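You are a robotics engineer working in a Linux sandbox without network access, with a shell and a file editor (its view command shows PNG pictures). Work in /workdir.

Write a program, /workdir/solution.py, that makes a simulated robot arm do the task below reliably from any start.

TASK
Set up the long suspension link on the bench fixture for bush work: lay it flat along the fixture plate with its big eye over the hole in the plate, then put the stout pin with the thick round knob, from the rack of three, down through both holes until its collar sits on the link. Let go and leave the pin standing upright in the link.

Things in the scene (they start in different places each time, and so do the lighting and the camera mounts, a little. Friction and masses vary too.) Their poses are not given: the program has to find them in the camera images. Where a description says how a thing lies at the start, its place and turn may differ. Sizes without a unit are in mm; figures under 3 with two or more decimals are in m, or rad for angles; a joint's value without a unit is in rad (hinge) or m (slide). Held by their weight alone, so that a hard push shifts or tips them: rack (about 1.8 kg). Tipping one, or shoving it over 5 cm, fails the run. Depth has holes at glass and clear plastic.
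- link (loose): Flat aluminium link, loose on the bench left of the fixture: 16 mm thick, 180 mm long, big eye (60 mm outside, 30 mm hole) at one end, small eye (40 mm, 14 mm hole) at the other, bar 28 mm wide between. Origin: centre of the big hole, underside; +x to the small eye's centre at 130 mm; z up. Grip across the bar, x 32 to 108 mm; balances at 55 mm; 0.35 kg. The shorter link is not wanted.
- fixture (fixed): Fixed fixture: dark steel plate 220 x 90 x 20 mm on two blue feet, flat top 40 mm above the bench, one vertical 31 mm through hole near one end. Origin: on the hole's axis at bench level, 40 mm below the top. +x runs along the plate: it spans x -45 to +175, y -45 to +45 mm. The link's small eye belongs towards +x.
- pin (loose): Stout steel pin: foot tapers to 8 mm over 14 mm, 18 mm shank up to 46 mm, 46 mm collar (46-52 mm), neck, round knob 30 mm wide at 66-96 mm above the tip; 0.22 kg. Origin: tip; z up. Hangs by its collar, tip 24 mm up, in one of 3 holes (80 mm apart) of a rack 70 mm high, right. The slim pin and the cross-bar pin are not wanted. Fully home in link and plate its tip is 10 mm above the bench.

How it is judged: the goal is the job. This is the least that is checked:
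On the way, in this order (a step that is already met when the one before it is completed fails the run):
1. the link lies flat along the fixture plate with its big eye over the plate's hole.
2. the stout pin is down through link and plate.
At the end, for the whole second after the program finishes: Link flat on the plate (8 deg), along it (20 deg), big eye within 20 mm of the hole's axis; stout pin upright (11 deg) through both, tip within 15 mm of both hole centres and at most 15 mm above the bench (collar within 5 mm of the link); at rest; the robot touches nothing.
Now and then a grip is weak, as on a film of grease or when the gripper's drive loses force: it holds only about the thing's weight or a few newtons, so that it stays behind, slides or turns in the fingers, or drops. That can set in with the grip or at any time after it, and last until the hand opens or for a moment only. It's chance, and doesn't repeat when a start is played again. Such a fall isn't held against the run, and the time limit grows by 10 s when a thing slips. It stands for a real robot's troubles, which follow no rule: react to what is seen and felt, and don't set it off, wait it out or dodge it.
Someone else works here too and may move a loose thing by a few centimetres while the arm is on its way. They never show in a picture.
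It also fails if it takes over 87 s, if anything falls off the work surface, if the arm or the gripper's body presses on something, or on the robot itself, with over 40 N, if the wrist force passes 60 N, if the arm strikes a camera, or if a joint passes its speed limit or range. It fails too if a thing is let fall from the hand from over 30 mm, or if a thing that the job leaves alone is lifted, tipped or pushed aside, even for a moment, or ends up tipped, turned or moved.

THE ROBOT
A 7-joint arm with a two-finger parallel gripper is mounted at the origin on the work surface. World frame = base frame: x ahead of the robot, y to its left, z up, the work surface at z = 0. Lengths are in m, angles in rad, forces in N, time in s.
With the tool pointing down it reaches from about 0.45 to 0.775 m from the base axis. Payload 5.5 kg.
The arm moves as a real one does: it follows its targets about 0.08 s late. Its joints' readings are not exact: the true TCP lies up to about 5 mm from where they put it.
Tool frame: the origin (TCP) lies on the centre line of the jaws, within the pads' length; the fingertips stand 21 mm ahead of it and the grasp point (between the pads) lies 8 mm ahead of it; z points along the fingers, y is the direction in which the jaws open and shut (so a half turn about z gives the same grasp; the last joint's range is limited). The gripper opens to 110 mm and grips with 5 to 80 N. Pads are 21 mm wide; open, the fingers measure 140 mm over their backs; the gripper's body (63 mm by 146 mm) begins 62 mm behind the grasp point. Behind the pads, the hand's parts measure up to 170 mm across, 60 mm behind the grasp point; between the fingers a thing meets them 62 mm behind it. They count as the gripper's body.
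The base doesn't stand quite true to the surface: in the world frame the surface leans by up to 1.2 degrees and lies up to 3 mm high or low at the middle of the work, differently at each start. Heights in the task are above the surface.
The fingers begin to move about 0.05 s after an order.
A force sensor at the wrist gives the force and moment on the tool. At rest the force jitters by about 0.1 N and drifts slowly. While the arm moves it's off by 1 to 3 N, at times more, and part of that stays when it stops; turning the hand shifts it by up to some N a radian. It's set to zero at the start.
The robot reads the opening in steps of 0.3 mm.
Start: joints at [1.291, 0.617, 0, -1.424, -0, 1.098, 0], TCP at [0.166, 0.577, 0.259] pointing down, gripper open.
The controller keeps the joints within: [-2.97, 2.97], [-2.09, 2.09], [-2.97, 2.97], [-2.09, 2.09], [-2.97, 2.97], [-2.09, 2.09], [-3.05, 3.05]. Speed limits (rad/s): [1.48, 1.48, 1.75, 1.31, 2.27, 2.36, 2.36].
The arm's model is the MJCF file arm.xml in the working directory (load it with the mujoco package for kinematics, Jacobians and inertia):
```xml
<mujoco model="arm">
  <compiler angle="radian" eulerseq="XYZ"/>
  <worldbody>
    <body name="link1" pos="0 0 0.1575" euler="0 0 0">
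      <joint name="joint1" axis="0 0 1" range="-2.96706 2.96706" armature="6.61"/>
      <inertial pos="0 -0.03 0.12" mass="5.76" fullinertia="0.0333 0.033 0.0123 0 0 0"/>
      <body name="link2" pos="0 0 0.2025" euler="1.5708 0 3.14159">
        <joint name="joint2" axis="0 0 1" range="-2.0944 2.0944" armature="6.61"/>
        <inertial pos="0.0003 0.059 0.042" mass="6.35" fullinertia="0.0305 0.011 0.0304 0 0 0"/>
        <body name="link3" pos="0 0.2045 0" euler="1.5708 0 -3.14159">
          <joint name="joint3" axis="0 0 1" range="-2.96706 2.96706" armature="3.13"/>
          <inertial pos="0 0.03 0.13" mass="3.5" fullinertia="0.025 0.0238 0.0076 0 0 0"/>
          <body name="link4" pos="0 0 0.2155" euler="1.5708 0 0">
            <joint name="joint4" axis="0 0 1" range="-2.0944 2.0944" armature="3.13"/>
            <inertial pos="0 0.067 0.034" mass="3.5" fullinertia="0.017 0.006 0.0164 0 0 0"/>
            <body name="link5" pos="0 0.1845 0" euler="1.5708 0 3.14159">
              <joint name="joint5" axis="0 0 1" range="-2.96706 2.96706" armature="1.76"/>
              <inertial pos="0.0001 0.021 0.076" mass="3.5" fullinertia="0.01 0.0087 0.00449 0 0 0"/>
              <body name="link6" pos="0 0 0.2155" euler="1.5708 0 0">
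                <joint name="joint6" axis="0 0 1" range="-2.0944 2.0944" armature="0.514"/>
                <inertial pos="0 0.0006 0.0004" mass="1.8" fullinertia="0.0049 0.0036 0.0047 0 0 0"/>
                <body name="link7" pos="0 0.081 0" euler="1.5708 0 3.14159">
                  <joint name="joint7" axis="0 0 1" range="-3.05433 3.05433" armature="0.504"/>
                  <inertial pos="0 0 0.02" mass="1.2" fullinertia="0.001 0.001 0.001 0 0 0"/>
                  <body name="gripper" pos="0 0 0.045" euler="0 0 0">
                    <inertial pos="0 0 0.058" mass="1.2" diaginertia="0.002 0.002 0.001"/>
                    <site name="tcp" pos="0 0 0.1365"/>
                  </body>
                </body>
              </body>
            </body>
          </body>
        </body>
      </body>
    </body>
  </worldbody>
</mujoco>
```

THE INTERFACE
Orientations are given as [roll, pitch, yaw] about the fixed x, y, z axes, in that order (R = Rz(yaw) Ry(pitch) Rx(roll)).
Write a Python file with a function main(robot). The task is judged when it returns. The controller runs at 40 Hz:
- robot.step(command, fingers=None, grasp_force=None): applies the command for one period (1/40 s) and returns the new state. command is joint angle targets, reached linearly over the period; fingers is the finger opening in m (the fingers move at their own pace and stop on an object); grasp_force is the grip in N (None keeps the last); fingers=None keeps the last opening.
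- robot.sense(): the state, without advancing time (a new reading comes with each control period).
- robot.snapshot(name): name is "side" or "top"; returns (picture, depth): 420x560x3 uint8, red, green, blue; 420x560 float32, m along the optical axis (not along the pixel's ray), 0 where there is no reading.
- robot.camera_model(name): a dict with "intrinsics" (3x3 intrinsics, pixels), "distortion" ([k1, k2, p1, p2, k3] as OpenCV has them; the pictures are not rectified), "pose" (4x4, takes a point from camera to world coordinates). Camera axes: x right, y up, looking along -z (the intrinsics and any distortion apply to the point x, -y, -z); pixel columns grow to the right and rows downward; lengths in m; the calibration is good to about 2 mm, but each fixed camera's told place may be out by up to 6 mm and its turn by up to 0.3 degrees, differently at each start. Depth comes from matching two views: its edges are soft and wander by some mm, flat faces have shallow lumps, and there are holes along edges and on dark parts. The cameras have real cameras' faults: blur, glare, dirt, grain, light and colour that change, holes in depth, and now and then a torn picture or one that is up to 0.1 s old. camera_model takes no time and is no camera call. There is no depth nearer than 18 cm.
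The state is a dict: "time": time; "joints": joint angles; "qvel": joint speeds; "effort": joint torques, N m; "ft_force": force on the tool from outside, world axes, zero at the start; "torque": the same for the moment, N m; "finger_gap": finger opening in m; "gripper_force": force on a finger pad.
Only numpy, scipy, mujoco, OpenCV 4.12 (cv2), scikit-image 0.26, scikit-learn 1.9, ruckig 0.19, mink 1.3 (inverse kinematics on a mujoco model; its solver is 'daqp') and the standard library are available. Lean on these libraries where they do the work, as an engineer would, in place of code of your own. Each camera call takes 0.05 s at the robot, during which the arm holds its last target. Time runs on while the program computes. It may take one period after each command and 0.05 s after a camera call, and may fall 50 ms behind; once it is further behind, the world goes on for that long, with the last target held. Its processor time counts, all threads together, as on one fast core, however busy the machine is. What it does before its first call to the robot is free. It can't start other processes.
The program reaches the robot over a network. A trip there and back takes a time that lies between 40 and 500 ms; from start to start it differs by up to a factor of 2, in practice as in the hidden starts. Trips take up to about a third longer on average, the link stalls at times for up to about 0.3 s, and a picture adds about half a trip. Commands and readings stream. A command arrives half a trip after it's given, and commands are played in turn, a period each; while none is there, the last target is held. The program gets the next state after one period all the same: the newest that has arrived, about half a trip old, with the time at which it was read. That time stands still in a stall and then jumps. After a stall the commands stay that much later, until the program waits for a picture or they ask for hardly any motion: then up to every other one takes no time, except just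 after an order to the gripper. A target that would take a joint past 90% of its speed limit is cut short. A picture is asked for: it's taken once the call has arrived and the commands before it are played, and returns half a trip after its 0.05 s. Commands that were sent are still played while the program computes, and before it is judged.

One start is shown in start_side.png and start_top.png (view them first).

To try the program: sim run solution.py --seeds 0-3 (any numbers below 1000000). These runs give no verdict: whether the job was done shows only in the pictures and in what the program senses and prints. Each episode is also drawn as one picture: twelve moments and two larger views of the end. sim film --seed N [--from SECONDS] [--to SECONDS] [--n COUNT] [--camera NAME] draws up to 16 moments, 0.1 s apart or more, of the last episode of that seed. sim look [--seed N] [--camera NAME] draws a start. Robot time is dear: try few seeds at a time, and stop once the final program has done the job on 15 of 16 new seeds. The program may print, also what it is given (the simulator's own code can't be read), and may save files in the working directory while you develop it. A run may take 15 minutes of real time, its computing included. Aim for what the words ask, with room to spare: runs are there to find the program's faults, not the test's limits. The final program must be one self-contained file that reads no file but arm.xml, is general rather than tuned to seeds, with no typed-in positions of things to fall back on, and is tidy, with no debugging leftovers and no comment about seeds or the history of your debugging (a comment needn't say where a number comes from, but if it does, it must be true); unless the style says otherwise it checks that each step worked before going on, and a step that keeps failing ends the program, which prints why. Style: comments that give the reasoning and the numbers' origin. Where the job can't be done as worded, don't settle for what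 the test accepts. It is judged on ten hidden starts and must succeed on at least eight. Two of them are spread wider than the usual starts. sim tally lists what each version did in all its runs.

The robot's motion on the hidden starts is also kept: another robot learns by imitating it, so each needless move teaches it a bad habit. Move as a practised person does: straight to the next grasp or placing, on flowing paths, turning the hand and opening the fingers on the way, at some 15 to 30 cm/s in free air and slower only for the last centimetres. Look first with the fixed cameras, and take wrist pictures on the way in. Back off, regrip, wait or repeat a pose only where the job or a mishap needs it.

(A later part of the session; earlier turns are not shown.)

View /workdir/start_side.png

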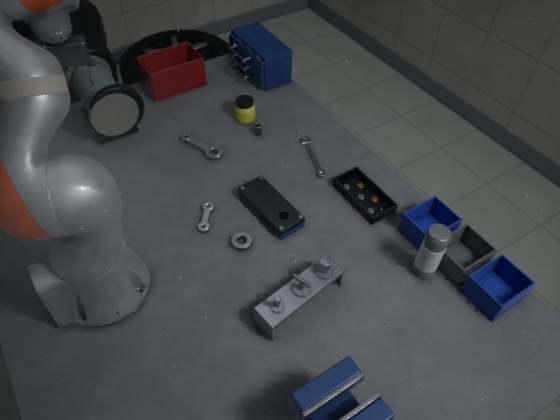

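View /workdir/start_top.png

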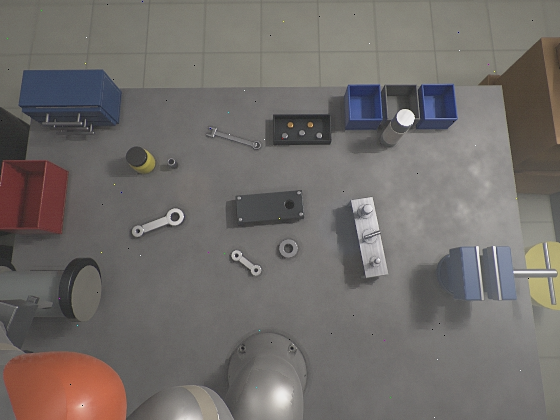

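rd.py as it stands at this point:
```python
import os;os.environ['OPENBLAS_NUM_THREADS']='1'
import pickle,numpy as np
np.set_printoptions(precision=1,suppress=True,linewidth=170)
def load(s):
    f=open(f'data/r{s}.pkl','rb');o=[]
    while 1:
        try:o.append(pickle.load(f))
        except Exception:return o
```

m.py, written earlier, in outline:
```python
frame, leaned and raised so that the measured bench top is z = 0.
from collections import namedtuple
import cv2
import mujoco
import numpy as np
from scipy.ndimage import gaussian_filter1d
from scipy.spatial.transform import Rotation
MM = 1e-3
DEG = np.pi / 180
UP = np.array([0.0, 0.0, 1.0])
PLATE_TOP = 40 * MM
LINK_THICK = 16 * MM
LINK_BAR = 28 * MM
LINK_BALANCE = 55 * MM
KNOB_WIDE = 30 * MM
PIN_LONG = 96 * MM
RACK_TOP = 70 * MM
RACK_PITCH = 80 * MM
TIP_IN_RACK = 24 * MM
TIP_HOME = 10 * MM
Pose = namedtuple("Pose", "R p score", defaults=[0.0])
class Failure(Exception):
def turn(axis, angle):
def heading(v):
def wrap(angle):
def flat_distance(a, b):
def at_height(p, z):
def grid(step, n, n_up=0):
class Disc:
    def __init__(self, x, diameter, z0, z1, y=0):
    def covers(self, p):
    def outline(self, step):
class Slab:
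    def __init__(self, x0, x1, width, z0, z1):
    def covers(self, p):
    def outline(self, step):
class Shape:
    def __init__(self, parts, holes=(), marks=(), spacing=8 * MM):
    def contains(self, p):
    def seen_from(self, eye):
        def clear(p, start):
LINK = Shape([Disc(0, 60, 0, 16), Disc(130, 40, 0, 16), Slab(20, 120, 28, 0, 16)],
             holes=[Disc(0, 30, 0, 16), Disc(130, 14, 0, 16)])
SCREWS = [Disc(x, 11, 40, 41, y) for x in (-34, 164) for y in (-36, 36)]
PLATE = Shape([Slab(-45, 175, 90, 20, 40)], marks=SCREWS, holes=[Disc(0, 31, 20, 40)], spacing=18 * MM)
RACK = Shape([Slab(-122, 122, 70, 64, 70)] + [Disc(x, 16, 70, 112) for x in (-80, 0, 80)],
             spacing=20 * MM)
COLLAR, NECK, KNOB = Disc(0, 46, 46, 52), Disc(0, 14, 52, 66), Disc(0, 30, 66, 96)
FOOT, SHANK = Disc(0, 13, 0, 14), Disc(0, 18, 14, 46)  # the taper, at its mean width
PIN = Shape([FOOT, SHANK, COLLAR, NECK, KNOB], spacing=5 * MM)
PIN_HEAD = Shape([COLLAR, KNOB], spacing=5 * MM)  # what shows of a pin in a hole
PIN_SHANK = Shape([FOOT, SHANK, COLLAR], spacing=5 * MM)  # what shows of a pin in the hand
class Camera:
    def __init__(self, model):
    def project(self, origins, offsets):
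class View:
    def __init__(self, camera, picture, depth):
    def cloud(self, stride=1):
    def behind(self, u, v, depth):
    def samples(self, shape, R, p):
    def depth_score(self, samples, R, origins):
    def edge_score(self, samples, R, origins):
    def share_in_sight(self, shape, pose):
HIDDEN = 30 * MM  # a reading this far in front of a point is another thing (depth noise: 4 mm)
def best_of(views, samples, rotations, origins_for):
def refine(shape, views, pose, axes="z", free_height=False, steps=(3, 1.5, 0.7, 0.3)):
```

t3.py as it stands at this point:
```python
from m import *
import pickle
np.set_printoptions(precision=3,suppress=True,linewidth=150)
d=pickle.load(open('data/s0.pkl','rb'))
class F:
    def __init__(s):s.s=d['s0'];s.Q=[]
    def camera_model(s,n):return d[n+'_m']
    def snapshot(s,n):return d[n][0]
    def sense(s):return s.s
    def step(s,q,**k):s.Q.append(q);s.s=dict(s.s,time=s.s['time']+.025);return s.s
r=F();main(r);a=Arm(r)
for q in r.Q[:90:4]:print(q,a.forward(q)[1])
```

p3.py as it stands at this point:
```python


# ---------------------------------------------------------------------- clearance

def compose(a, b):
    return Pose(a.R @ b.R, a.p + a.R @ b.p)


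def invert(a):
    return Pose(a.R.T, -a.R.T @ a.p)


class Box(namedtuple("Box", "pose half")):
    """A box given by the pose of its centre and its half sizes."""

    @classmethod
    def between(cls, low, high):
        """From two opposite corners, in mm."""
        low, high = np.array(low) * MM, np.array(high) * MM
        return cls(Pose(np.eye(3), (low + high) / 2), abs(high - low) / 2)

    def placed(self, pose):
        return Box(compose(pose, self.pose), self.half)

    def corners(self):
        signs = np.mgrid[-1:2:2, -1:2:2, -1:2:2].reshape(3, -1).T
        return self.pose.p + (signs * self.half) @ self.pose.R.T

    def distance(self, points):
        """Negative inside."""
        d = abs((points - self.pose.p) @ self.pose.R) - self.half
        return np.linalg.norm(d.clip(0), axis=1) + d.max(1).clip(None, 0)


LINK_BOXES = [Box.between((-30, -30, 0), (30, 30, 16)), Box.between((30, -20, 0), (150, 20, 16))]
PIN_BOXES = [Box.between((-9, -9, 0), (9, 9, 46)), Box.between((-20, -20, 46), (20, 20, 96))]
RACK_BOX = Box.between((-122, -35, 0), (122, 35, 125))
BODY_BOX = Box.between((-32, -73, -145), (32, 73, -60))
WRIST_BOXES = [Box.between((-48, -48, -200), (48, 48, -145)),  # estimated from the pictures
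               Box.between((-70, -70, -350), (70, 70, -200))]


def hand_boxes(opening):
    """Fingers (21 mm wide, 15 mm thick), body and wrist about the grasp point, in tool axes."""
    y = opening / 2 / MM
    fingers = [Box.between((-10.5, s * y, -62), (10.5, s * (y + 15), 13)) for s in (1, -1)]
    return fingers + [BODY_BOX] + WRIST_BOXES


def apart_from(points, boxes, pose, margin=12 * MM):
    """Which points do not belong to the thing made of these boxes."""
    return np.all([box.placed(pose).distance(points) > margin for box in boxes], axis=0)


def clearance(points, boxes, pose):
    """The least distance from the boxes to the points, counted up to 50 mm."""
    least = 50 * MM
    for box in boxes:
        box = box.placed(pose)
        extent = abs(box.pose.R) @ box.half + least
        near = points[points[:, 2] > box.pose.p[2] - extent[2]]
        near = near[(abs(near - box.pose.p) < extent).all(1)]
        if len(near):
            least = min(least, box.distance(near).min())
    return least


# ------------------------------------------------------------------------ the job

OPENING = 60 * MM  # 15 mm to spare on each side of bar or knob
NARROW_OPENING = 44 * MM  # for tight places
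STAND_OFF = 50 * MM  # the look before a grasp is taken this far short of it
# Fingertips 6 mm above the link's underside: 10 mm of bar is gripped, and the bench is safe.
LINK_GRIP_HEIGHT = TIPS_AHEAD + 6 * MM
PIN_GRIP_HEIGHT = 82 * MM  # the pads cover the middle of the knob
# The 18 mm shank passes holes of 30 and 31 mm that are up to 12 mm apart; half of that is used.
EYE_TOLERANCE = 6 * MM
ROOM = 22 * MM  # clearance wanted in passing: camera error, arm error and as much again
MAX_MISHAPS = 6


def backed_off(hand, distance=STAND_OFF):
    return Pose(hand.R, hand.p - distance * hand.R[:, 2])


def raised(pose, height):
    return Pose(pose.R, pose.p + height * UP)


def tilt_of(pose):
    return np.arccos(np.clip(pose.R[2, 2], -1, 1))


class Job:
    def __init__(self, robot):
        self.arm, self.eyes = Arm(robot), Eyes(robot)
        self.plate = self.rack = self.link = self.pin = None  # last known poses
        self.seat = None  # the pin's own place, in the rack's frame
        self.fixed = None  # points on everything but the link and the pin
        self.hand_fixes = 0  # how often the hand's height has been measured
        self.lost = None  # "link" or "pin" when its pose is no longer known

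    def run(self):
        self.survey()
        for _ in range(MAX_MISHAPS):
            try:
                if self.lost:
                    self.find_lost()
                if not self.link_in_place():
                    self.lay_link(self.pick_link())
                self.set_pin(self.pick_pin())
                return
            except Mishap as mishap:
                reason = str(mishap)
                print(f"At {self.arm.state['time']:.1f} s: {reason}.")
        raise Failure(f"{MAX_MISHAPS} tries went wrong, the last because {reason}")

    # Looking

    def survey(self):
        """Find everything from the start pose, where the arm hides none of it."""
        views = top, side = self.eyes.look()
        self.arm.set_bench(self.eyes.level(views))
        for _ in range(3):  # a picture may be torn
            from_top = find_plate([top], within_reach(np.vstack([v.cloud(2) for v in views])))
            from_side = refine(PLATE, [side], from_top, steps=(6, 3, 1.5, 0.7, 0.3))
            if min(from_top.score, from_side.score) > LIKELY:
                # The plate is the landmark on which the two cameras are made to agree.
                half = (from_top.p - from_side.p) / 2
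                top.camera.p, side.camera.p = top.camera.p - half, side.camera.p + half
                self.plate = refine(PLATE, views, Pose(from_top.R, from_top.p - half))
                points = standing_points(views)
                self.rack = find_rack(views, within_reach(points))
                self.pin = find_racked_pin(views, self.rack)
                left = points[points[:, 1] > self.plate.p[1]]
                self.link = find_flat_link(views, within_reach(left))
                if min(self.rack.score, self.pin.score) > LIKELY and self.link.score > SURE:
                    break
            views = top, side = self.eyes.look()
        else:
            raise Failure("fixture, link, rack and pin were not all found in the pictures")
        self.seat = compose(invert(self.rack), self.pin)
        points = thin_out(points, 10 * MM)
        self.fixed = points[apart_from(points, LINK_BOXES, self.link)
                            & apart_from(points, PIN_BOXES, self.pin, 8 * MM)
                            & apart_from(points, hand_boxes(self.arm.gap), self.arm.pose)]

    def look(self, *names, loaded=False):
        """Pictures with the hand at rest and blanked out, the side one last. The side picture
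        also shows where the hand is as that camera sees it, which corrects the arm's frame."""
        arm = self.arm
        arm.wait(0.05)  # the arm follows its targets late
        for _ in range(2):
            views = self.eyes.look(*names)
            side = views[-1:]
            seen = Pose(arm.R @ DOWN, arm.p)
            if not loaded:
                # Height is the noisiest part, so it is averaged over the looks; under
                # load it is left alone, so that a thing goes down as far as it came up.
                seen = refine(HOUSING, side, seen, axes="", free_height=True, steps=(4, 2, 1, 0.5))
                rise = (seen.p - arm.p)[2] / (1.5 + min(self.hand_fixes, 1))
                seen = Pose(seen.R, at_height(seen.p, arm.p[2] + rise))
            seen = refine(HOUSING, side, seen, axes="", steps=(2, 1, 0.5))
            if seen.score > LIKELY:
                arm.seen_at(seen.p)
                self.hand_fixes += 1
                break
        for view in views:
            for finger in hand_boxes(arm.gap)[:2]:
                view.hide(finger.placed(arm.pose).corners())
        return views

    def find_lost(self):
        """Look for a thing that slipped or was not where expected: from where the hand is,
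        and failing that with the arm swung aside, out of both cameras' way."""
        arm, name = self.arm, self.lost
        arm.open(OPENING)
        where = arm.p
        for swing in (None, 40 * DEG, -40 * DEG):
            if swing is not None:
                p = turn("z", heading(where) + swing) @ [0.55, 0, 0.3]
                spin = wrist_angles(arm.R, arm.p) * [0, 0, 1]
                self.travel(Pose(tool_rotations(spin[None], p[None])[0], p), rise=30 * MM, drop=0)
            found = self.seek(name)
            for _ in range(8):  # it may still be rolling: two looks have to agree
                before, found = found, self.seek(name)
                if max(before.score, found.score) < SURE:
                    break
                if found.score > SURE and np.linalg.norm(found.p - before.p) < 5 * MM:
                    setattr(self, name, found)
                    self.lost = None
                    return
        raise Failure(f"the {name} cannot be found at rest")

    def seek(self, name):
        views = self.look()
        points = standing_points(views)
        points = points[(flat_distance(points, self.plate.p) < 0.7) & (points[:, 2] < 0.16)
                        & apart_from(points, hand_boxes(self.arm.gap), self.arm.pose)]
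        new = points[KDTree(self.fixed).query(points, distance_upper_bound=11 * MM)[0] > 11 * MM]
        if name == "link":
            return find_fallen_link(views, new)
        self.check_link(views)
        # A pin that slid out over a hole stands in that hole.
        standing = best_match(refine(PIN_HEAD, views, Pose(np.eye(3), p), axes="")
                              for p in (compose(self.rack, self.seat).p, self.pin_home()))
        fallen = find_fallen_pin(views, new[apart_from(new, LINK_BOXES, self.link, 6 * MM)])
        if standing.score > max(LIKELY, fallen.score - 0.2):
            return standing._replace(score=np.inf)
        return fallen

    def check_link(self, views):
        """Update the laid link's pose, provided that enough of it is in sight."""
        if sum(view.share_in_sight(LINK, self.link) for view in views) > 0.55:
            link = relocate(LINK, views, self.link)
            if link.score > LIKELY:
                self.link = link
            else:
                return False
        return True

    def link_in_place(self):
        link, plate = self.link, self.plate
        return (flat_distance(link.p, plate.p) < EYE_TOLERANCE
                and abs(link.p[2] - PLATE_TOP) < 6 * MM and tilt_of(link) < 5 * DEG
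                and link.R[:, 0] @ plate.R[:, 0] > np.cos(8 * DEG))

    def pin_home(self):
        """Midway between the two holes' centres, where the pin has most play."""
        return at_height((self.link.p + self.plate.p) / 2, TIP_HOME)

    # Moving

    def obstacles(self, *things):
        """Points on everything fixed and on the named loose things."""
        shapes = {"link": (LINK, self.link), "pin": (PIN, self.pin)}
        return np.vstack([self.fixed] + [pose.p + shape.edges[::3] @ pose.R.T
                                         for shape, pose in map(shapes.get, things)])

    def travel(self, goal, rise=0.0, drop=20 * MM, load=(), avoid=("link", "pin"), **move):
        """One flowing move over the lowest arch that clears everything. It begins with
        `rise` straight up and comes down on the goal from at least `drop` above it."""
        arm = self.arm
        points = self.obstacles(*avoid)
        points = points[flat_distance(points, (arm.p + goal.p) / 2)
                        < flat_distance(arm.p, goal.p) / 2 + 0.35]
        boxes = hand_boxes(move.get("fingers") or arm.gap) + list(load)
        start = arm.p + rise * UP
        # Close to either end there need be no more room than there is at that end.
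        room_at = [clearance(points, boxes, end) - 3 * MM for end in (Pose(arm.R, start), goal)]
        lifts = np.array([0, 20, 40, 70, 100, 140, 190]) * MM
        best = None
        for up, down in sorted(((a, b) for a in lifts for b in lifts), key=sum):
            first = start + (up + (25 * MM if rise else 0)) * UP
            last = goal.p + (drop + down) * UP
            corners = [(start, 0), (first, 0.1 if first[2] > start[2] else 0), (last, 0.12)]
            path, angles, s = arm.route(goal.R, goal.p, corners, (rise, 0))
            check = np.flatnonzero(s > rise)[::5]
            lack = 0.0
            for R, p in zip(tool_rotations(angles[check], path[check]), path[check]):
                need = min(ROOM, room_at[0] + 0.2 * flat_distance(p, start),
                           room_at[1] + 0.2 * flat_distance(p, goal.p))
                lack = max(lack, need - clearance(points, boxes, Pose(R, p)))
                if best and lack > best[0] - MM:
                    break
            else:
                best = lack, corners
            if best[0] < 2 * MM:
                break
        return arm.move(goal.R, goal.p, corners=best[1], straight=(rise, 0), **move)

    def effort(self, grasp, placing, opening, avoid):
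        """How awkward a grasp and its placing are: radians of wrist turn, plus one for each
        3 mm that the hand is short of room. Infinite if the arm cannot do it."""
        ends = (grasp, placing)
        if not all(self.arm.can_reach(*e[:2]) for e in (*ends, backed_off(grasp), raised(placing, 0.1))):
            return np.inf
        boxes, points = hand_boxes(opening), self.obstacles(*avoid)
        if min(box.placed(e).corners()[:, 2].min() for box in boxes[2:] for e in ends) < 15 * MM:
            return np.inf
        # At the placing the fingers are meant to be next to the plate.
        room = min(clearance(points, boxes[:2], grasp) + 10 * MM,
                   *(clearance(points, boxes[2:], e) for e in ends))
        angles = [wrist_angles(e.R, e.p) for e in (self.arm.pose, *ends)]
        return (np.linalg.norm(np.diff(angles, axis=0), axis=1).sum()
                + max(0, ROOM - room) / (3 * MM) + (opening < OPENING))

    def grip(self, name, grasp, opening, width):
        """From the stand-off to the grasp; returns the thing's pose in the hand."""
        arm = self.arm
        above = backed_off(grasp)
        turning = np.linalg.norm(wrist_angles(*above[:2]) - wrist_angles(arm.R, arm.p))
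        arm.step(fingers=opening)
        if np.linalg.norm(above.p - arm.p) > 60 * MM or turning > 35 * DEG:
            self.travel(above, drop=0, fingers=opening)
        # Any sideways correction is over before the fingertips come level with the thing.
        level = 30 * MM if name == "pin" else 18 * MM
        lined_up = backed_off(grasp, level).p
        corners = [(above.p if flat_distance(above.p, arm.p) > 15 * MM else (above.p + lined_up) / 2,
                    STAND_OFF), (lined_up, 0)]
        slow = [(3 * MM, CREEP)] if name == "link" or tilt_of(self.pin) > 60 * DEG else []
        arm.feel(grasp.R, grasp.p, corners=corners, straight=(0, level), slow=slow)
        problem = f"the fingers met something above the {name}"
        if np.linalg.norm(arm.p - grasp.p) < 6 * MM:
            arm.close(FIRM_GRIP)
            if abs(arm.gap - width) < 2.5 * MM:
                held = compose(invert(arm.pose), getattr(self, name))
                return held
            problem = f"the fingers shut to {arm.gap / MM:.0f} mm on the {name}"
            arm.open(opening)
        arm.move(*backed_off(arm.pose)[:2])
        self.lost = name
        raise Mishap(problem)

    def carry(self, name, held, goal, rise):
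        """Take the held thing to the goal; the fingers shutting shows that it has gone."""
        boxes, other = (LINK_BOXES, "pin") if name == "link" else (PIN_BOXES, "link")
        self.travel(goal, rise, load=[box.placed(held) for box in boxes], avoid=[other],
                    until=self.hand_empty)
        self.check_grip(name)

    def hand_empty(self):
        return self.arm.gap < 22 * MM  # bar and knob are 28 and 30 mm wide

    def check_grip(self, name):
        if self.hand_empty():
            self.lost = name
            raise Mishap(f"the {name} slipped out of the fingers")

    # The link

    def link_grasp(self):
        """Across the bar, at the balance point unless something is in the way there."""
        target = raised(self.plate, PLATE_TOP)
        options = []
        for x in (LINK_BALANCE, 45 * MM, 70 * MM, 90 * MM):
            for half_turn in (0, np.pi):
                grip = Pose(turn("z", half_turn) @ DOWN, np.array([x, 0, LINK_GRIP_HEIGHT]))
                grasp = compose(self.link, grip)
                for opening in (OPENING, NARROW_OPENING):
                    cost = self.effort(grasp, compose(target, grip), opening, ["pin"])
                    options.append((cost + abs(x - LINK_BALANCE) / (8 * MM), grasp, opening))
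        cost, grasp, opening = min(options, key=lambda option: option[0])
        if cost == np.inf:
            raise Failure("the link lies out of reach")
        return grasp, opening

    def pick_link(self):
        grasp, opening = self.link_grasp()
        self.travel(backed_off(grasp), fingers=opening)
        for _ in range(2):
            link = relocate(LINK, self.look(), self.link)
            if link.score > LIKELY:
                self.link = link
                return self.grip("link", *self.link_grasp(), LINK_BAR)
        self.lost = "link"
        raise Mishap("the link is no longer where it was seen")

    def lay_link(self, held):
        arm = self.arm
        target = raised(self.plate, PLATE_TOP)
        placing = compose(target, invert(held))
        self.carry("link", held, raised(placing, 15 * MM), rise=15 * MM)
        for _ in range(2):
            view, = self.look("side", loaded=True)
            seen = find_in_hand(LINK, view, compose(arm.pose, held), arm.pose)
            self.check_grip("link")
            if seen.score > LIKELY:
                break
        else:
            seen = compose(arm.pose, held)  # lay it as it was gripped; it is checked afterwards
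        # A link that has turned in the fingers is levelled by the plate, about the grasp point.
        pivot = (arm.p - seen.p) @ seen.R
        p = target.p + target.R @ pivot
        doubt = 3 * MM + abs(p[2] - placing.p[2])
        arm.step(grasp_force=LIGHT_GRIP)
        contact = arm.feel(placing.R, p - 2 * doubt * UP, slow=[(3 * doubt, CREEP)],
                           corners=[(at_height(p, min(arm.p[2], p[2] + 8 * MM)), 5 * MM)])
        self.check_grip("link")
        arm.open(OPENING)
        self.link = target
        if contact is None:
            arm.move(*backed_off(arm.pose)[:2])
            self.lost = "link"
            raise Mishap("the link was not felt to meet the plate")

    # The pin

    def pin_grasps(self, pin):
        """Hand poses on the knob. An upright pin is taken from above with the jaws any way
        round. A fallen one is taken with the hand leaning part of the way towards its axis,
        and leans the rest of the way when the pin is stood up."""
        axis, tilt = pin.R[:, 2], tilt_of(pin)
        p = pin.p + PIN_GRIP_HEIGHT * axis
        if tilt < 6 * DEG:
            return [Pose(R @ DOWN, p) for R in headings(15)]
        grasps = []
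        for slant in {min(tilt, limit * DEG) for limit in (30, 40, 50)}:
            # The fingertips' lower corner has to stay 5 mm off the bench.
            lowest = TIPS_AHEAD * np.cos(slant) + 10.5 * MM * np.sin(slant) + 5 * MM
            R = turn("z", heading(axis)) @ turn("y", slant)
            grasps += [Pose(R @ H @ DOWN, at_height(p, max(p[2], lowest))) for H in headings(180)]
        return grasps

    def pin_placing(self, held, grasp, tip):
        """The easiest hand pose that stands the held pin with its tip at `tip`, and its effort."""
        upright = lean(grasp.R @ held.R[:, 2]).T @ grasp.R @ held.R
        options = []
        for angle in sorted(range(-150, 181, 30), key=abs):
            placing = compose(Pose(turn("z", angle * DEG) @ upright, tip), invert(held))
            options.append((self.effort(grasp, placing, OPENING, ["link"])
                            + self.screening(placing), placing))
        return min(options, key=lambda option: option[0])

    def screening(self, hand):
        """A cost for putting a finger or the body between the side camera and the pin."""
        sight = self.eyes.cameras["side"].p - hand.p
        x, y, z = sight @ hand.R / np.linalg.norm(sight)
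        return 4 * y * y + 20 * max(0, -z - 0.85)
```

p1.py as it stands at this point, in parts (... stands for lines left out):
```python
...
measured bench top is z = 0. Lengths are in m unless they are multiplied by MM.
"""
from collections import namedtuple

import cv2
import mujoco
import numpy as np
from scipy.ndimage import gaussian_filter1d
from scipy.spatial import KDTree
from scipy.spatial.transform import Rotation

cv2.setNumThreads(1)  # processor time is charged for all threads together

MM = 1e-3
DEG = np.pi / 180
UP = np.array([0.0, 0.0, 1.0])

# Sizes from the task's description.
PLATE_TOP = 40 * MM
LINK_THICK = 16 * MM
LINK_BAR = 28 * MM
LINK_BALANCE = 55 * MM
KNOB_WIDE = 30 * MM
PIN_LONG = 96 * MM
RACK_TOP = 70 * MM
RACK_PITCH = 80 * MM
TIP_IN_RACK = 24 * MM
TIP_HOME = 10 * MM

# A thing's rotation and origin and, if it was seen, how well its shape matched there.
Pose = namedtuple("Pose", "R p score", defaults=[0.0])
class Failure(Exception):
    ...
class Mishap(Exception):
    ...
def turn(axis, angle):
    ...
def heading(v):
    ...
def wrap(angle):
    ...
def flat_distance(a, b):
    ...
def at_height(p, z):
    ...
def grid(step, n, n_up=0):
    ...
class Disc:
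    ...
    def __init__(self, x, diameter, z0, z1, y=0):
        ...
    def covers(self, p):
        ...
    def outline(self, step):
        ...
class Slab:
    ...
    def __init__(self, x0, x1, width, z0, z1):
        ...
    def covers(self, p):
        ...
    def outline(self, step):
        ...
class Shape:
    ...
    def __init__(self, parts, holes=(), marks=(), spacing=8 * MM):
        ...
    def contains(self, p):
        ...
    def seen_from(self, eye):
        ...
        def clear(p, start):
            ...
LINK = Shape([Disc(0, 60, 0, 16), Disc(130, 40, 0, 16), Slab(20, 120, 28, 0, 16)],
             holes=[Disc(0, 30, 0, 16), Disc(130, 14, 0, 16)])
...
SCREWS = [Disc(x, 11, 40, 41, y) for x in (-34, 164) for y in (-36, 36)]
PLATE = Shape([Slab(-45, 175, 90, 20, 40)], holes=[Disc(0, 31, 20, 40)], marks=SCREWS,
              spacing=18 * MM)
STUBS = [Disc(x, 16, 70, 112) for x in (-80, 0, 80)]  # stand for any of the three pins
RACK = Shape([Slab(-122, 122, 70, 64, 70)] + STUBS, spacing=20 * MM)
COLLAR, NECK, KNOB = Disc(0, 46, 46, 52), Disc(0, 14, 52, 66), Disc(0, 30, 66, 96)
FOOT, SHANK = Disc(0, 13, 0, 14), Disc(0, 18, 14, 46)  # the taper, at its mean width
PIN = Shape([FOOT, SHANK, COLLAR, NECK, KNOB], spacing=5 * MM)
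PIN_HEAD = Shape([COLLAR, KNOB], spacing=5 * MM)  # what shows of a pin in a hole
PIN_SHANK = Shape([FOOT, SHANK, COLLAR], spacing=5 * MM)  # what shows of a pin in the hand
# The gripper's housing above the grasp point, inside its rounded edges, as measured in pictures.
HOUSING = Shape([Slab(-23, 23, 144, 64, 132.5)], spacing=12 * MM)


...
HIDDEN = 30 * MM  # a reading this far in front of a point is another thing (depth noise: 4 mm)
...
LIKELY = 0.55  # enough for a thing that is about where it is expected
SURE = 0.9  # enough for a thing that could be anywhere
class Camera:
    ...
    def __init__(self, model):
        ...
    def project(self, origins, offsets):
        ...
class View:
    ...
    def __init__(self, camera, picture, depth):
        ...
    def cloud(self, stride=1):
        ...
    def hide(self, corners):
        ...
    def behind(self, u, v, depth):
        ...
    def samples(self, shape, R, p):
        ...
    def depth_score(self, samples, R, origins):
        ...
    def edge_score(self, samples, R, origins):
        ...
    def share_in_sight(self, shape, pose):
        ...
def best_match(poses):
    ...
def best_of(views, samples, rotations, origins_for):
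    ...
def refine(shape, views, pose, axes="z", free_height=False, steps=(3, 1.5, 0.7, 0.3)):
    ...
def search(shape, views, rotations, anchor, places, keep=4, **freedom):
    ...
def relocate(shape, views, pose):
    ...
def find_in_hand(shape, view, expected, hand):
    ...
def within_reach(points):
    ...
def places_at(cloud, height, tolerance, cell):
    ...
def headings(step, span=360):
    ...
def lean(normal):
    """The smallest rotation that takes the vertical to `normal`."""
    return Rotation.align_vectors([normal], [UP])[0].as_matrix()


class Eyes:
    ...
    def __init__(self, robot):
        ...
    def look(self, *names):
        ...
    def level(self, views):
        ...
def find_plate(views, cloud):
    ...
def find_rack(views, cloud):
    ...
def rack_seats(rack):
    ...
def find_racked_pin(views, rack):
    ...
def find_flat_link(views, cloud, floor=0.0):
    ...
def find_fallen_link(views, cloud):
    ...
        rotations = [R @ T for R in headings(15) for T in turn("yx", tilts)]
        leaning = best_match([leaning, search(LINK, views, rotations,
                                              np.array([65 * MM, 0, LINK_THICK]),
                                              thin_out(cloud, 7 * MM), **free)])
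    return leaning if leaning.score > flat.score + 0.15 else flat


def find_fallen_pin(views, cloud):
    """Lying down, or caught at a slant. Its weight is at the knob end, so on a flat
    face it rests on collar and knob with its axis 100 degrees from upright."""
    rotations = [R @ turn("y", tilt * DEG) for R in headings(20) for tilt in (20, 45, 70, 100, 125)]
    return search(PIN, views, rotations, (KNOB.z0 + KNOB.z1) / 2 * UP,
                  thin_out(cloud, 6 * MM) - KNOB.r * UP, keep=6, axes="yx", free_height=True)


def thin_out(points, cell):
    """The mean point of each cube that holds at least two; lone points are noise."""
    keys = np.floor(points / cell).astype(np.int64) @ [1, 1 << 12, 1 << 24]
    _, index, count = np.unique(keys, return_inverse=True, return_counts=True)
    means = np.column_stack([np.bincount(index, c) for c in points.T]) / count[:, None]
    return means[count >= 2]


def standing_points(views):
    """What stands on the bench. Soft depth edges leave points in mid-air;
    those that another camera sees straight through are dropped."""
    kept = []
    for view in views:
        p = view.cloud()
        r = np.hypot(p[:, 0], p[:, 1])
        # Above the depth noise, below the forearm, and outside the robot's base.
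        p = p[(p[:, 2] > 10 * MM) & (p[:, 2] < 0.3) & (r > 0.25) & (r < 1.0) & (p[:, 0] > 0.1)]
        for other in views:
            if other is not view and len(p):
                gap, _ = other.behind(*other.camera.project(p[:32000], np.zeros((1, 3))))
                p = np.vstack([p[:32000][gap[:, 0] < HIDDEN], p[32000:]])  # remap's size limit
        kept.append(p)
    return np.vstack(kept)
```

```bash
cd /workdir; python - <<'E'
s=open('p3.py').read()
a=s.index("    def effort(");b=s.index("    def grip(")
s=s[:a]+'''    def tightness(self, hand, opening, points):
        """One for each 3 mm that the hand is short of room; infinite if it cannot be there."""
        boxes = hand_boxes(opening)
        if (min(box.placed(hand).corners()[:, 2].min() for box in boxes[2:]) < 15 * MM
                or not all(self.arm.can_reach(at.R, at.p) for at in (hand, backed_off(hand)))):
            return np.inf
        # The fingers are aimed by the last look and need less room than the rest.
        room = min(clearance(points, boxes[:2], hand) + 12 * MM, clearance(points, boxes[2:], hand))
        return max(0, ROOM - room) / (3 * MM)

    def easiest(self, options, avoid):
        """The Option that is cheapest once radians of wrist turn and tightness are added."""
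        points, known = self.obstacles(avoid), {}

        def once(function, hand, *args):
            key = function, hand.R.round(3).tobytes(), hand.p.round(4).tobytes(), args[:1]
            if key not in known:
                known[key] = function(hand, *args)
            return known[key]

        def angles(hand):
            return wrist_angles(hand.R, hand.p)

        def with_turning(option):
            way = [once(angles, hand) for hand in (self.arm.pose, option.grasp, option.placing)]
            turning = np.linalg.norm(np.diff(way, axis=0), axis=1).sum()
            return option._replace(cost=option.cost + turning + (option.opening < OPENING))

        best = Option(np.inf, None, None, None)
        for option in sorted(map(with_turning, options), key=lambda option: option.cost):
            cost = option.cost
            for hand in (option.grasp, option.placing):
                if cost < best.cost:
                    cost += once(self.tightness, hand, option.opening, points)
            if cost < best.cost:
                best = option._replace(cost=cost)
        return best

'''+s[b:]
s=s.replace('''MAX_MISHAPS = 6
''','''MAX_MISHAPS = 6

# A way to move a thing: the hand's pose at either end, and the opening it comes in with.
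Option = namedtuple("Option", "cost grasp placing opening")
''')
s=s.replace('''                held = compose(invert(arm.pose), getattr(self, name))
                return held
''','''                return compose(invert(arm.pose), getattr(self, name))
''')
a=s.index("                grasp = compose(self.link, grip)");b=s.index("    def pick_link")
s=s[:a]+'''                options += [Option(abs(x - LINK_BALANCE) / (8 * MM), compose(self.link, grip),
                                   compose(target, grip), opening)
                            for opening in (OPENING, NARROW_OPENING)]
        best = self.easiest(options, "pin")
        if best.cost == np.inf:
            raise Failure("the link lies out of reach")
        return best.grasp, best.opening

'''+s[b:]
s=s[:s.index("    def pin_grasps")]+'''    def screening(self, hand):
        """A cost for putting a finger or the body between the side camera and the pin."""
        sight = self.eyes.cameras["side"].p - hand.p
        _, y, z = sight @ hand.R / np.linalg.norm(sight)
        return 4 * y * y + 20 * max(0, -z - 0.85)

    def pin_plan(self, pin):
        """The easiest way to take the pin by its knob and stand it in the holes. An upright pin
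        is taken from above, with the jaws any way round. For a fallen one the hand leans part of
        the way towards the pin's axis, and leans the rest of the way when it stands the pin up."""
        tilt = tilt_of(pin)
        if tilt < 6 * DEG:
            grasps = [Pose(R @ DOWN, pin.p + PIN_GRIP_HEIGHT * pin.R[:, 2]) for R in headings(20)]
        else:
            slants = {min(tilt, limit * DEG) for limit in (30, 40, 50)}
            grasps = [grasp for slant in slants for grasp in slanted_grasps(pin, slant)]
        homes = [Pose(R @ lean(pin.R[:, 2]).T @ pin.R, self.pin_home()) for R in headings(20)]
        options = []
        for grasp in grasps:
            grip, cost = compose(invert(pin), grasp), self.screening(grasp)
            for home in homes:
                placing = compose(home, grip)
                options.append(Option(cost + self.screening(placing), grasp, placing, OPENING))
        if tilt >= 6 * DEG:
            options += [option._replace(opening=NARROW_OPENING) for option in options]
        return self.easiest(options, "link")

    def relaying_plan(self):
        """For a fallen pin that a leaning hand cannot get at: take it from above, and lay it
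        down on free bench, pointing across the arm's plane, where the wrist can lean freely."""
        pin, points = self.pin, self.obstacles("link")
        knob = at_height(pin.p + PIN_GRIP_HEIGHT * pin.R[:, 2], 0)
        spots = [p for p in knob + grid(40 * MM, 7) if 0.47 < np.hypot(p[0], p[1]) < 0.7]
        for spot in sorted(spots, key=lambda p: flat_distance(p, knob)):
            for side in (-90 * DEG, 90 * DEG):
                laid = lying_pin(spot, heading(spot) + side)
                if (clearance(points, PIN_BOXES, laid) > 40 * MM
                        and self.tightness(slanted_grasps(laid, 40 * DEG)[0], OPENING, points) < 1):
                    best = self.easiest([Option(0, g, compose(laid, compose(invert(pin), g)), opening)
                                         for g in slanted_grasps(pin, 0.0)
                                         for opening in (OPENING, NARROW_OPENING)], "link")
                    if best.cost < np.inf:
                        return best
        raise Failure("the pin lies where the hand cannot get at it")

    def pick_pin(self):
        arm = self.arm
        plan = self.pin_plan(self.pin)
        fallen = tilt_of(self.pin) >= 6 * DEG
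        if plan.cost == np.inf and not fallen:
            raise Failure("the pin stands out of reach")
        relay = fallen and (plan.cost == np.inf
                            or self.tightness(plan.grasp, plan.opening, self.obstacles("link")) > 4)
        if relay:
            plan = self.relaying_plan()
        self.travel(backed_off(plan.grasp), rise=self.way_out, fingers=plan.opening)

        views = self.look()
        self.check_link(views)
        if not self.link_in_place():
            raise Mishap("the link is not over the hole")
        pin = self.refind_pin(views)
        grasp = Pose(plan.grasp.R, plan.grasp.p + pin.p - self.pin.p)
        self.pin = pin
        held = self.grip("pin", grasp, plan.opening, KNOB_WIDE)
        if not relay:
            return held
        self.carry("pin", held, raised(plan.placing, 12 * MM), rise=20 * MM)
        arm.step(grasp_force=LIGHT_GRIP)
        arm.feel(plan.placing.R, plan.placing.p, slow=[(12 * MM, CREEP)])
        self.let_go(plan.opening)
        self.lost = "pin"
        raise Mishap("the pin had to be laid down afresh to get at it")

    def refind_pin(self, views):
        """The pin's pose from the stand-off. In the rack it is found by way of the rack,
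        which is larger and is seen better in poor light."""
        if np.linalg.norm(self.pin.p - compose(self.rack, self.seat).p) < 15 * MM:
            rack = relocate(RACK, views[-1:], self.rack)
            if rack.score > LIKELY:
                on_rack = ~apart_from(self.fixed, [RACK_BOX], self.rack, 8 * MM)
                shift = compose(rack, invert(self.rack))
                self.fixed[on_rack] = self.fixed[on_rack] @ shift.R.T + shift.p
                self.rack = rack
            expected = Pose(self.pin.R, compose(self.rack, self.seat).p)
            pin = refine(PIN_HEAD, views[-1:], expected, axes="", steps=(1.5, 0.7, 0.3))
            pin = pin._replace(p=(pin.p + expected.p) / 2)
        else:
            shape = PIN_HEAD if tilt_of(self.pin) < 6 * DEG else PIN
            pin = refine(shape, views, self.pin, axes="", steps=(1.5, 0.7))
            if sum(view.share_in_sight(shape, self.pin) for view in views) < 0.6:
                return self.pin  # behind the hand now, but it was at rest a moment ago
        if pin.score < 0.35:  # low, as steel on steel shows few edges
            self.lost = "pin"
            raise Mishap("the pin is no longer where it was seen")
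        return pin

    def set_pin(self, held):
        """Carry the pin to the link, put it through both holes, let go and check the result."""
        placing = self.upright(held, self.pin_home(), any_heading=True)
        # A standing pin comes straight up until its 46 mm of shank are out of the hole.
        rise = 48 * MM if tilt_of(self.pin) < 30 * DEG else 30 * MM
        self.carry("pin", held, raised(placing, PIN_HOVER), rise)
        nudge = np.zeros(3)
        for _ in range(4):
            views = self.look("side", loaded=True)
            seen = find_in_hand(PIN_SHANK, views[0], compose(self.arm.pose, held), self.arm.pose)
            self.check_grip("pin")
            if seen.score > LIKELY:
                held = compose(invert(self.arm.pose), seen)
            for box in PIN_BOXES:
                views[0].hide(box.placed(compose(self.arm.pose, held)).corners())
            if not self.check_link(views):
                continue
            if flat_distance(self.link.p, self.plate.p) > 9 * MM or not self.link_along(14 * DEG):
                self.rack_pin(held)
                raise Mishap("the link shifted while the pin was fetched")
            short, push = self.lower_pin(held, self.pin_home() + nudge)
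            if short < 12 * MM:  # the full shank is in both holes, so the pin can only go home
                break
            # The taper met a rim, which pushes it towards the hole's centre.
            nudge += 3 * MM * at_height(push, 0) / max(np.hypot(push[0], push[1]), TOUCH)
            self.arm.step(grasp_force=FIRM_GRIP)
            self.arm.move(self.arm.R, self.arm.p + (PIN_HOVER - short) * UP)
        else:
            self.rack_pin(held)
            self.lost = "link"
            raise Mishap("the pin would not go through the link")
        self.let_go(OPENING)
        self.pin = Pose(np.eye(3), self.pin_home())
        for _ in range(3):
            if self.pin_is_home(self.look("side")):
                return
        self.lost = "pin"
        raise Mishap("the pin is not seen standing in the link")

    def upright(self, held, tip, any_heading=False):
        """The hand pose that holds the pin upright with its tip at `tip`."""
        R = self.arm.R @ held.R
        placings = [compose(Pose(H @ lean(R[:, 2]).T @ R, tip), invert(held)) for H in headings(20)]
        if not any_heading:
            return placings[0]
        best = self.easiest([Option(self.screening(p), p, p, OPENING) for p in placings], "link")
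        return best.placing or placings[0]

    def lower_pin(self, held, tip):
        """Line the pin up and slide it down until it is stopped. Returns how far short
        of `tip` that was, and the force that stopped it."""
        arm, placing = self.arm, self.upright(held, tip)
        beyond = 7 * MM  # allows for the error in the heights
        arm.step(grasp_force=LIGHT_GRIP)
        lined_up = min(arm.p[2] - placing.p[2], 58 * MM)
        push = arm.feel(placing.R, placing.p - beyond * UP, straight=(0, 50 * MM),
                        corners=[(placing.p + lined_up * UP, 8 * MM)],
                        slow=[(beyond + 50 * MM, 0.05), (beyond + 3 * MM, CREEP)])
        self.check_grip("pin")
        return arm.p[2] - placing.p[2], push

    def rack_pin(self, held):
        """Hang the pin back in its own hole, to free the hand for the link."""
        self.pin = compose(self.rack, self.seat)
        placing = self.upright(held, self.pin.p, any_heading=True)
        self.carry("pin", held, raised(placing, PIN_HOVER), rise=0.0)
        self.look("side", loaded=True)
        if self.lower_pin(held, self.pin.p)[0] > 25 * MM:
            raise Failure("the pin would not go back into the rack")
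        self.let_go(OPENING)

    def let_go(self, opening):
        self.arm.open(opening)
        self.arm.move(self.arm.R, backed_off(self.arm.pose).p)

    def pin_is_home(self, views):
        """Whether the head is seen at its seated height, rather than propped up on a rim."""
        scores = [refine(PIN_HEAD, views, raised(self.pin, height * MM), axes="", steps=(2, 1)).score
                  for height in (0, 20, 30, 46)]
        return scores[0] > 0.35 and scores[0] == max(scores)


def main(robot):
    try:
        Job(robot).run()
        print("Done: the link lies on the fixture and the pin stands in it.")
    except Failure as failure:
        print(f"Stopped: {failure}.")
'''
s=s.replace('''

class Job:''','''

def slanted_grasps(pin, slant):
    """The two hand poses on a fallen pin's knob that lean by `slant` towards the knob's end."""
    p = pin.p + PIN_GRIP_HEIGHT * pin.R[:, 2]
    # The fingertips' lower corner has to stay 5 mm off the bench.
    lowest = TIPS_AHEAD * np.cos(slant) + 10.5 * MM * np.sin(slant) + 5 * MM
    R = turn("z", heading(pin.R[:, 2])) @ turn("y", slant)
    return [Pose(R @ H @ DOWN, at_height(p, max(p[2], lowest))) for H in headings(180)]


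class Job:''')
s=s.replace('''
# The 18 mm shank''','''
PIN_HOVER = 66 * MM  # above home for the last look, which puts the tip 20 mm over the hole
# The 18 mm shank''')
s=s.replace('''                and link.R[:, 0] @ plate.R[:, 0] > np.cos(8 * DEG))
''','''                and self.link_along(8 * DEG))

    def link_along(self, tolerance):
        return self.link.R[:, 0] @ self.plate.R[:, 0] > np.cos(tolerance)
''')
s=s.replace("        self.travel(backed_off(plan.grasp), rise=self.way_out, fingers=plan.opening)","        astride = not apart_from(arm.p[None], LINK_BOXES, self.link)[0]\n        self.travel(backed_off(plan.grasp), rise=15 * MM * astride, fingers=plan.opening)")
s=s.replace("arm.move(*backed_off(arm.pose)[:2])","arm.move(arm.R, backed_off(arm.pose).p)").replace("wrist_angles(*above[:2])","wrist_angles(above.R, above.p)")
s=s.replace("""    def check_grip(self, name):
""","""    def check_grip(self, name):
        self.arm.state = self.arm.robot.sense()
""")
open('p3.py','w').write(s)
s=open('p1.py').read()
s=s.replace('''    return Rotation.align_vectors([normal], [UP])[0].as_matrix()''','''    x, y, z = normal / np.linalg.norm(normal)
    K = np.array([[0, 0, x], [0, 0, y], [-x, -y, 0]])
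    return np.eye(3) + K + K @ K / (1 + z)''')
a=s.index("def find_fallen_pin");b=s.index("def thin_out")
s=s[:a]+'''def lying_pin(knob, direction):
    """The pin at rest on the bench with its knob over this spot and pointing this way. The knob
    end is the heavy one, so it lies on the rims of collar and knob: 23 and 15 mm, 44 mm apart."""
    dip = np.arctan2(COLLAR.r - KNOB.r, KNOB.z1 - COLLAR.z1)
    R = turn("z", direction) @ turn("y", np.pi / 2 + dip)
    return Pose(R, at_height(knob - R @ KNOB_CENTRE, KNOB.r * np.cos(dip) + KNOB.z1 * np.sin(dip)))


def find_fallen_pin(views, cloud):
    """Lying on the bench, or else caught at any slant."""
    rotations = [R @ turn("y", tilt * DEG) for R in headings(20) for tilt in (20, 45, 70, 100, 125)]
    pin = search(PIN, views, rotations, KNOB_CENTRE, thin_out(cloud, 6 * MM) - 10 * MM * UP,
                 keep=6, axes="yx", free_height=True)
    lying = refine(PIN, views, lying_pin(pin.p + pin.R @ KNOB_CENTRE, heading(pin.R[:, 2])))
    return pin if pin.score > lying.score + 0.15 else lying


'''+s[b:]
s=s.replace("PIN = Shape(","KNOB_CENTRE = (KNOB.z0 + KNOB.z1) / 2 * UP\nPIN = Shape(").replace("PIN_LONG = 96 * MM\n","")
s=s.replace('''            if other is not view and len(p):
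                gap, _ = other.behind(*other.camera.project(p[:32000], np.zeros((1, 3))))
                p = np.vstack([p[:32000][gap[:, 0] < HIDDEN], p[32000:]])  # remap's size limit
''','''            if other is not view:
                u, v, depth = other.camera.project(np.zeros((1, 3)), p)
                p = p[map_coordinates(other.depth, [v[0], u[0]], order=0) - depth[0] < HIDDEN]
''').replace("import gaussian_filter1d","import gaussian_filter1d, map_coordinates")
open('p1.py','w').write(s)
E
cat > dbg.py <<'E'


np.set_printoptions(precision=1,suppress=True)
_J=[]
def _f(p): return f'{p.p*1e3} yaw {heading(p.R[:,0])/DEG:.0f} tilt {tilt_of(p)/DEG:.0f} s={p.score:.2f}'
def _wrap(o,n,fn):
    g=getattr(o,n) if o else globals()[n]
    def w(*a,**k):
        pre=_J[0].arm.p.copy() if _J else None
        r=g(*a,**k); m=fn(r,a,pre)
        if m: print(f'{_J[0].arm.robot.sense()["time"]:.1f} {n}',m)
        return r
    setattr(o,n,w) if o else globals().__setitem__(n,w)
_wrap(Job,'__init__',lambda r,a,p:_J.insert(0,a[0]))
_wrap(Job,'survey',lambda r,a,p:' | '.join(_f(x) for x in (a[0].plate,a[0].link,a[0].rack,a[0].seat._replace(score=a[0].pin.score))))
_wrap(Arm,'seen_at',lambda r,a,p:str((a[1]-p)*1e3))
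_wrap(Arm,'feel',lambda r,a,p:f'{r} left {(a[0].p-a[2])*1e3}')
_wrap(None,'relocate',lambda r,a,p:('link ' if a[0] is LINK else 'rack ')+_f(r._replace(p=r.p-a[2].p,R=r.R@a[2].R.T)))
_wrap(None,'find_in_hand',lambda r,a,p:_f(r._replace(p=r.p-a[2].p)))
_wrap(Job,'refind_pin',lambda r,a,p:_f(r._replace(p=r.p-a[0].pin.p)))
_wrap(Job,'seek',lambda r,a,p:_f(r))
_wrap(Job,'pin_is_home',lambda r,a,p:str([round(refine(PIN_HEAD,a[1],raised(a[0].pin,h*MM),axes="",steps=(2,1)).score,2) for h in (0,20,30,46)]))
E
cat p1.py p2.py p3.py dbg.py > m.py; cat > t3.py <<'E'
from rd import *
from m import *
import time
for sd in range(6):
  d=pickle.load(open(f'data/s{sd}.pkl','rb'))
  class F:
    def __init__(s):s.s=d['s0'];s.Q=[]
    def camera_model(s,n):return d[n+'_m']
    def snapshot(s,n):return d[n][0]
    def sense(s):return s.s
    def step(s,q,fingers=None,**k):s.Q.append(q);s.s=dict(s.s,time=s.s['time']+.025,finger_gap=s.s['finger_gap'] if fingers is None else max(fingers,.029));return s.s
  r=F();j=Job(r);T=[time.process_time()];tk=lambda:T.append(time.process_time())
  mv=j.arm.move
  def move(R,p,**k):
    print('   move',j.arm.p*1e3,[round(c[0][2]*1e3) for c in k.get('corners',[])],p*1e3,wrist_angles(R,p)/DEG,r.s['time']);return mv(R,p,**k)
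  j.arm.move=move
  j.survey();tk();g,o=j.link_grasp();tk();j.travel(backed_off(g),fingers=o);tk();h=j.grip('link',g,o,LINK_BAR)
  pl=compose(raised(j.plate,.04),invert(h));j.carry('link',h,raised(pl,.015),.015);tk();mv(pl.R,pl.p);j.link=raised(j.plate,.04)
  p=j.pin_plan(j.pin);tk();j.travel(backed_off(p.grasp),rise=.015,fingers=p.opening);tk();h=j.grip('pin',p.grasp,p.opening,.03)
  pl=j.upright(h,j.pin_home(),True);tk();j.carry('pin',h,raised(pl,PIN_HOVER),.048);tk();print(o,p.cost,np.diff(T)*1e3,len(j.fixed))
E
python t3.py
```

```text
0.0 survey [ 569.4 -173.6    0. ] yaw 76 tilt 0 s=1.70 | [496.9 220.5   0. ] yaw 80 tilt 0 s=1.39 | [ 584.3 -365.6    0. ] yaw 146 tilt 0 s=1.25 | [80.3  3.  24. ] yaw -146 tilt 0 s=0.93
   move [164.8 579.6 241.6] [242, 312, 109] [506.2 274.7  69. ] [ 0.   0.  51.8] 0.0
3.5 feel None left [-0. -0. -0.]
   move [506.2 274.7  19. ] [34, 59, 114] [ 582.5 -120.2   74. ] [-0.  -0.  87.8] 5.050000000000004
   move [ 582.5 -120.2   59. ] [74, 99, 176] [ 515.9 -323.4  156. ] [ 0.   0.  72.1] 7.650000000000041
9.9 feel None left [-0.  0.  0.]
   move [ 515.9 -323.4  106. ] [154, 179, 178] [ 569.4 -173.6  158. ] [-0. -0. 77.] 11.375000000000094
0.06 0.4292386803304678 [315.1  25.5  71.6  52.4  24.1  11.3   8.8   9.3] 5680
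0.0 survey [481.3  49.3   0. ] yaw 103 tilt 0 s=1.59 | [373.3 410.2   0. ] yaw -14 tilt 0 s=1.30 | [ 395.3 -312.     0. ] yaw 7 tilt 0 s=1.47 | [76.8 -2.3 24. ] yaw -7 tilt 0 s=0.94
   move [161.4 576.9 242.2] [242, 432, 129] [426.7 397.1  69. ] [  0.    0.  -56.7] 0.0
3.8 feel None left [-0. -0. -0.]
   move [426.7 397.1  19. ] [34, 59, 114] [469.3 102.9  74. ] [ 0.  -0.  90.3] 5.3500000000000085
   move [469.3 102.9  59. ] [74, 99, 176] [ 471.8 -304.8  156. ] [ 0.   0.  72.9] 8.150000000000048
11.1 feel None left [-0.  0.  0.]
   move [ 471.8 -304.8  106. ] [154, 219, 178] [481.3  49.3 158. ] [ 0.   0.  74.2] 12.55000000000011
0.06 0.5316862051867641 [294.9  19.  145.   45.1  24.4  18.1   9.2  44.5] 5917
0.0 survey [ 499.7 -175.8    0. ] yaw 78 tilt 0 s=1.65 | [541.3 373.3   0. ] yaw 39 tilt 0 s=1.45 | [ 504.4 -286.     0. ] yaw 174 tilt 0 s=1.40 | [-80.    0.4  24. ] yaw -174 tilt 0 s=0.93
   move [167.2 580.4 243.1] [243, 433, 89] [584.1 407.8  69. ] [0. 0. 4.] 0.0
4.2 feel None left [-0. -0. -0.]
   move [584.1 407.8  19. ] [34, 59, 94] [ 511. -122.   74.] [-0.  -0.  91.6] 5.675000000000013
   move [ 511. -122.   59.] [74, 99, 176] [ 583.9 -295.1  156. ] [ 0.   0.  86.8] 8.700000000000056
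10.9 feel None left [-0.  0.  0.]
   move [ 583.9 -295.1  106. ] [154, 179, 198] [ 499.7 -175.8  158. ] [-0.   0.  79.4] 12.350000000000108
0.06 0.38308075879949205 [316.4  21.3 125.6  48.   22.9  10.1   9.   14.2] 5661
0.0 survey [616.9 -47.4   0. ] yaw 92 tilt 0 s=1.54 | [490.8 296.    0. ] yaw -49 tilt 0 s=1.52 | [ 448.3 -234.     0. ] yaw 12 tilt 0 s=1.36 | [-1.1 -1.3 24. ] yaw -12 tilt 0 s=0.95
   move [171.  576.9 259.8] [260, 360, 89] [527.2 254.8  69. ] [  0.    0.  -74.3] 0.0
3.8 feel None left [-0. -0. -0.]
   move [527.2 254.8  19. ] [34, 79, 94] [614.9   7.5  74. ] [-0.   0.  91.4] 5.2750000000000075
   move [614.9   7.5  59. ] [74, 99, 176] [ 447.5 -235.5  156. ] [ 0.   0.  87.8] 8.175000000000049
10.7 feel None left [-0.  0.  0.]
   move [ 447.5 -235.5  106. ] [154, 219, 178] [616.9 -47.4 158. ] [-0.   0.  64.4] 12.175000000000106
0.06 0.5201696712193703 [304.8  31.6 103.3  44.7  25.3  12.8   8.9  34.4] 5407
0.0 survey [ 581.7 -115.9    0. ] yaw 78 tilt 0 s=1.49 | [500.4 394.7   0. ] yaw -1 tilt 0 s=1.02 | [ 512.1 -323.6    0. ] yaw 20 tilt 0 s=1.32 | [78.3 -3.6 24. ] yaw -20 tilt 0 s=0.82
   move [162.7 576.1 246.4] [246, 386, 109] [555.4 393.5  69. ] [  0.    0.  -36.6] 0.0
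3.8 feel None left [-0. -0. -0.]
   move [555.4 393.5  19. ] [34, 59, 94] [592.8 -62.1  74. ] [ 0.  -0.  84.3] 5.3500000000000085
   move [592.8 -62.1  59. ] [74, 99, 176] [ 587.  -300.6  156. ] [ 0.   0.  67.1] 8.150000000000048
10.5 feel None left [-0.  0.  0.]
   move [ 587.  -300.6  106. ] [154, 219, 178] [ 581.7 -115.9  158. ] [ 0.   0.  71.3] 11.975000000000103
0.06 0.42878522667196084 [323.4  23.  131.7  41.7  22.   11.4   8.9  28.8] 5552
0.0 survey [663.6  -4.8   0. ] yaw 84 tilt 0 s=1.59 | [430.4 391.2   0. ] yaw 42 tilt 0 s=1.38 | [ 595.9 -285.4    0. ] yaw 168 tilt 0 s=1.11 | [83.2 -2.  24. ] yaw -168 tilt 0 s=0.82
   move [166.  581.2 240.9] [241, 381, 159] [471.6 427.6  69. ] [ 0.   0.  -0.6] 0.0
3.6 feel None left [-0. -0. -0.]
   move [471.6 427.6  19. ] [34, 59, 94] [669.5  49.9  74. ] [-0.  -0.  79.6] 5.125000000000005
   move [669.5  49.9  59. ] [74, 99, 176] [ 514.9 -266.4  156. ] [ 0.   0.  67.4] 7.750000000000043
10.5 feel None left [-0.  0.  0.]
   move [ 514.9 -266.4  106. ] [154, 199, 178] [663.6  -4.8 158. ] [-0.   0.  60.4] 11.950000000000102
0.06 0.4027309806596611 [299.3  29.2 139.   38.1  24.2  13.9   8.9  21.1] 5703
```

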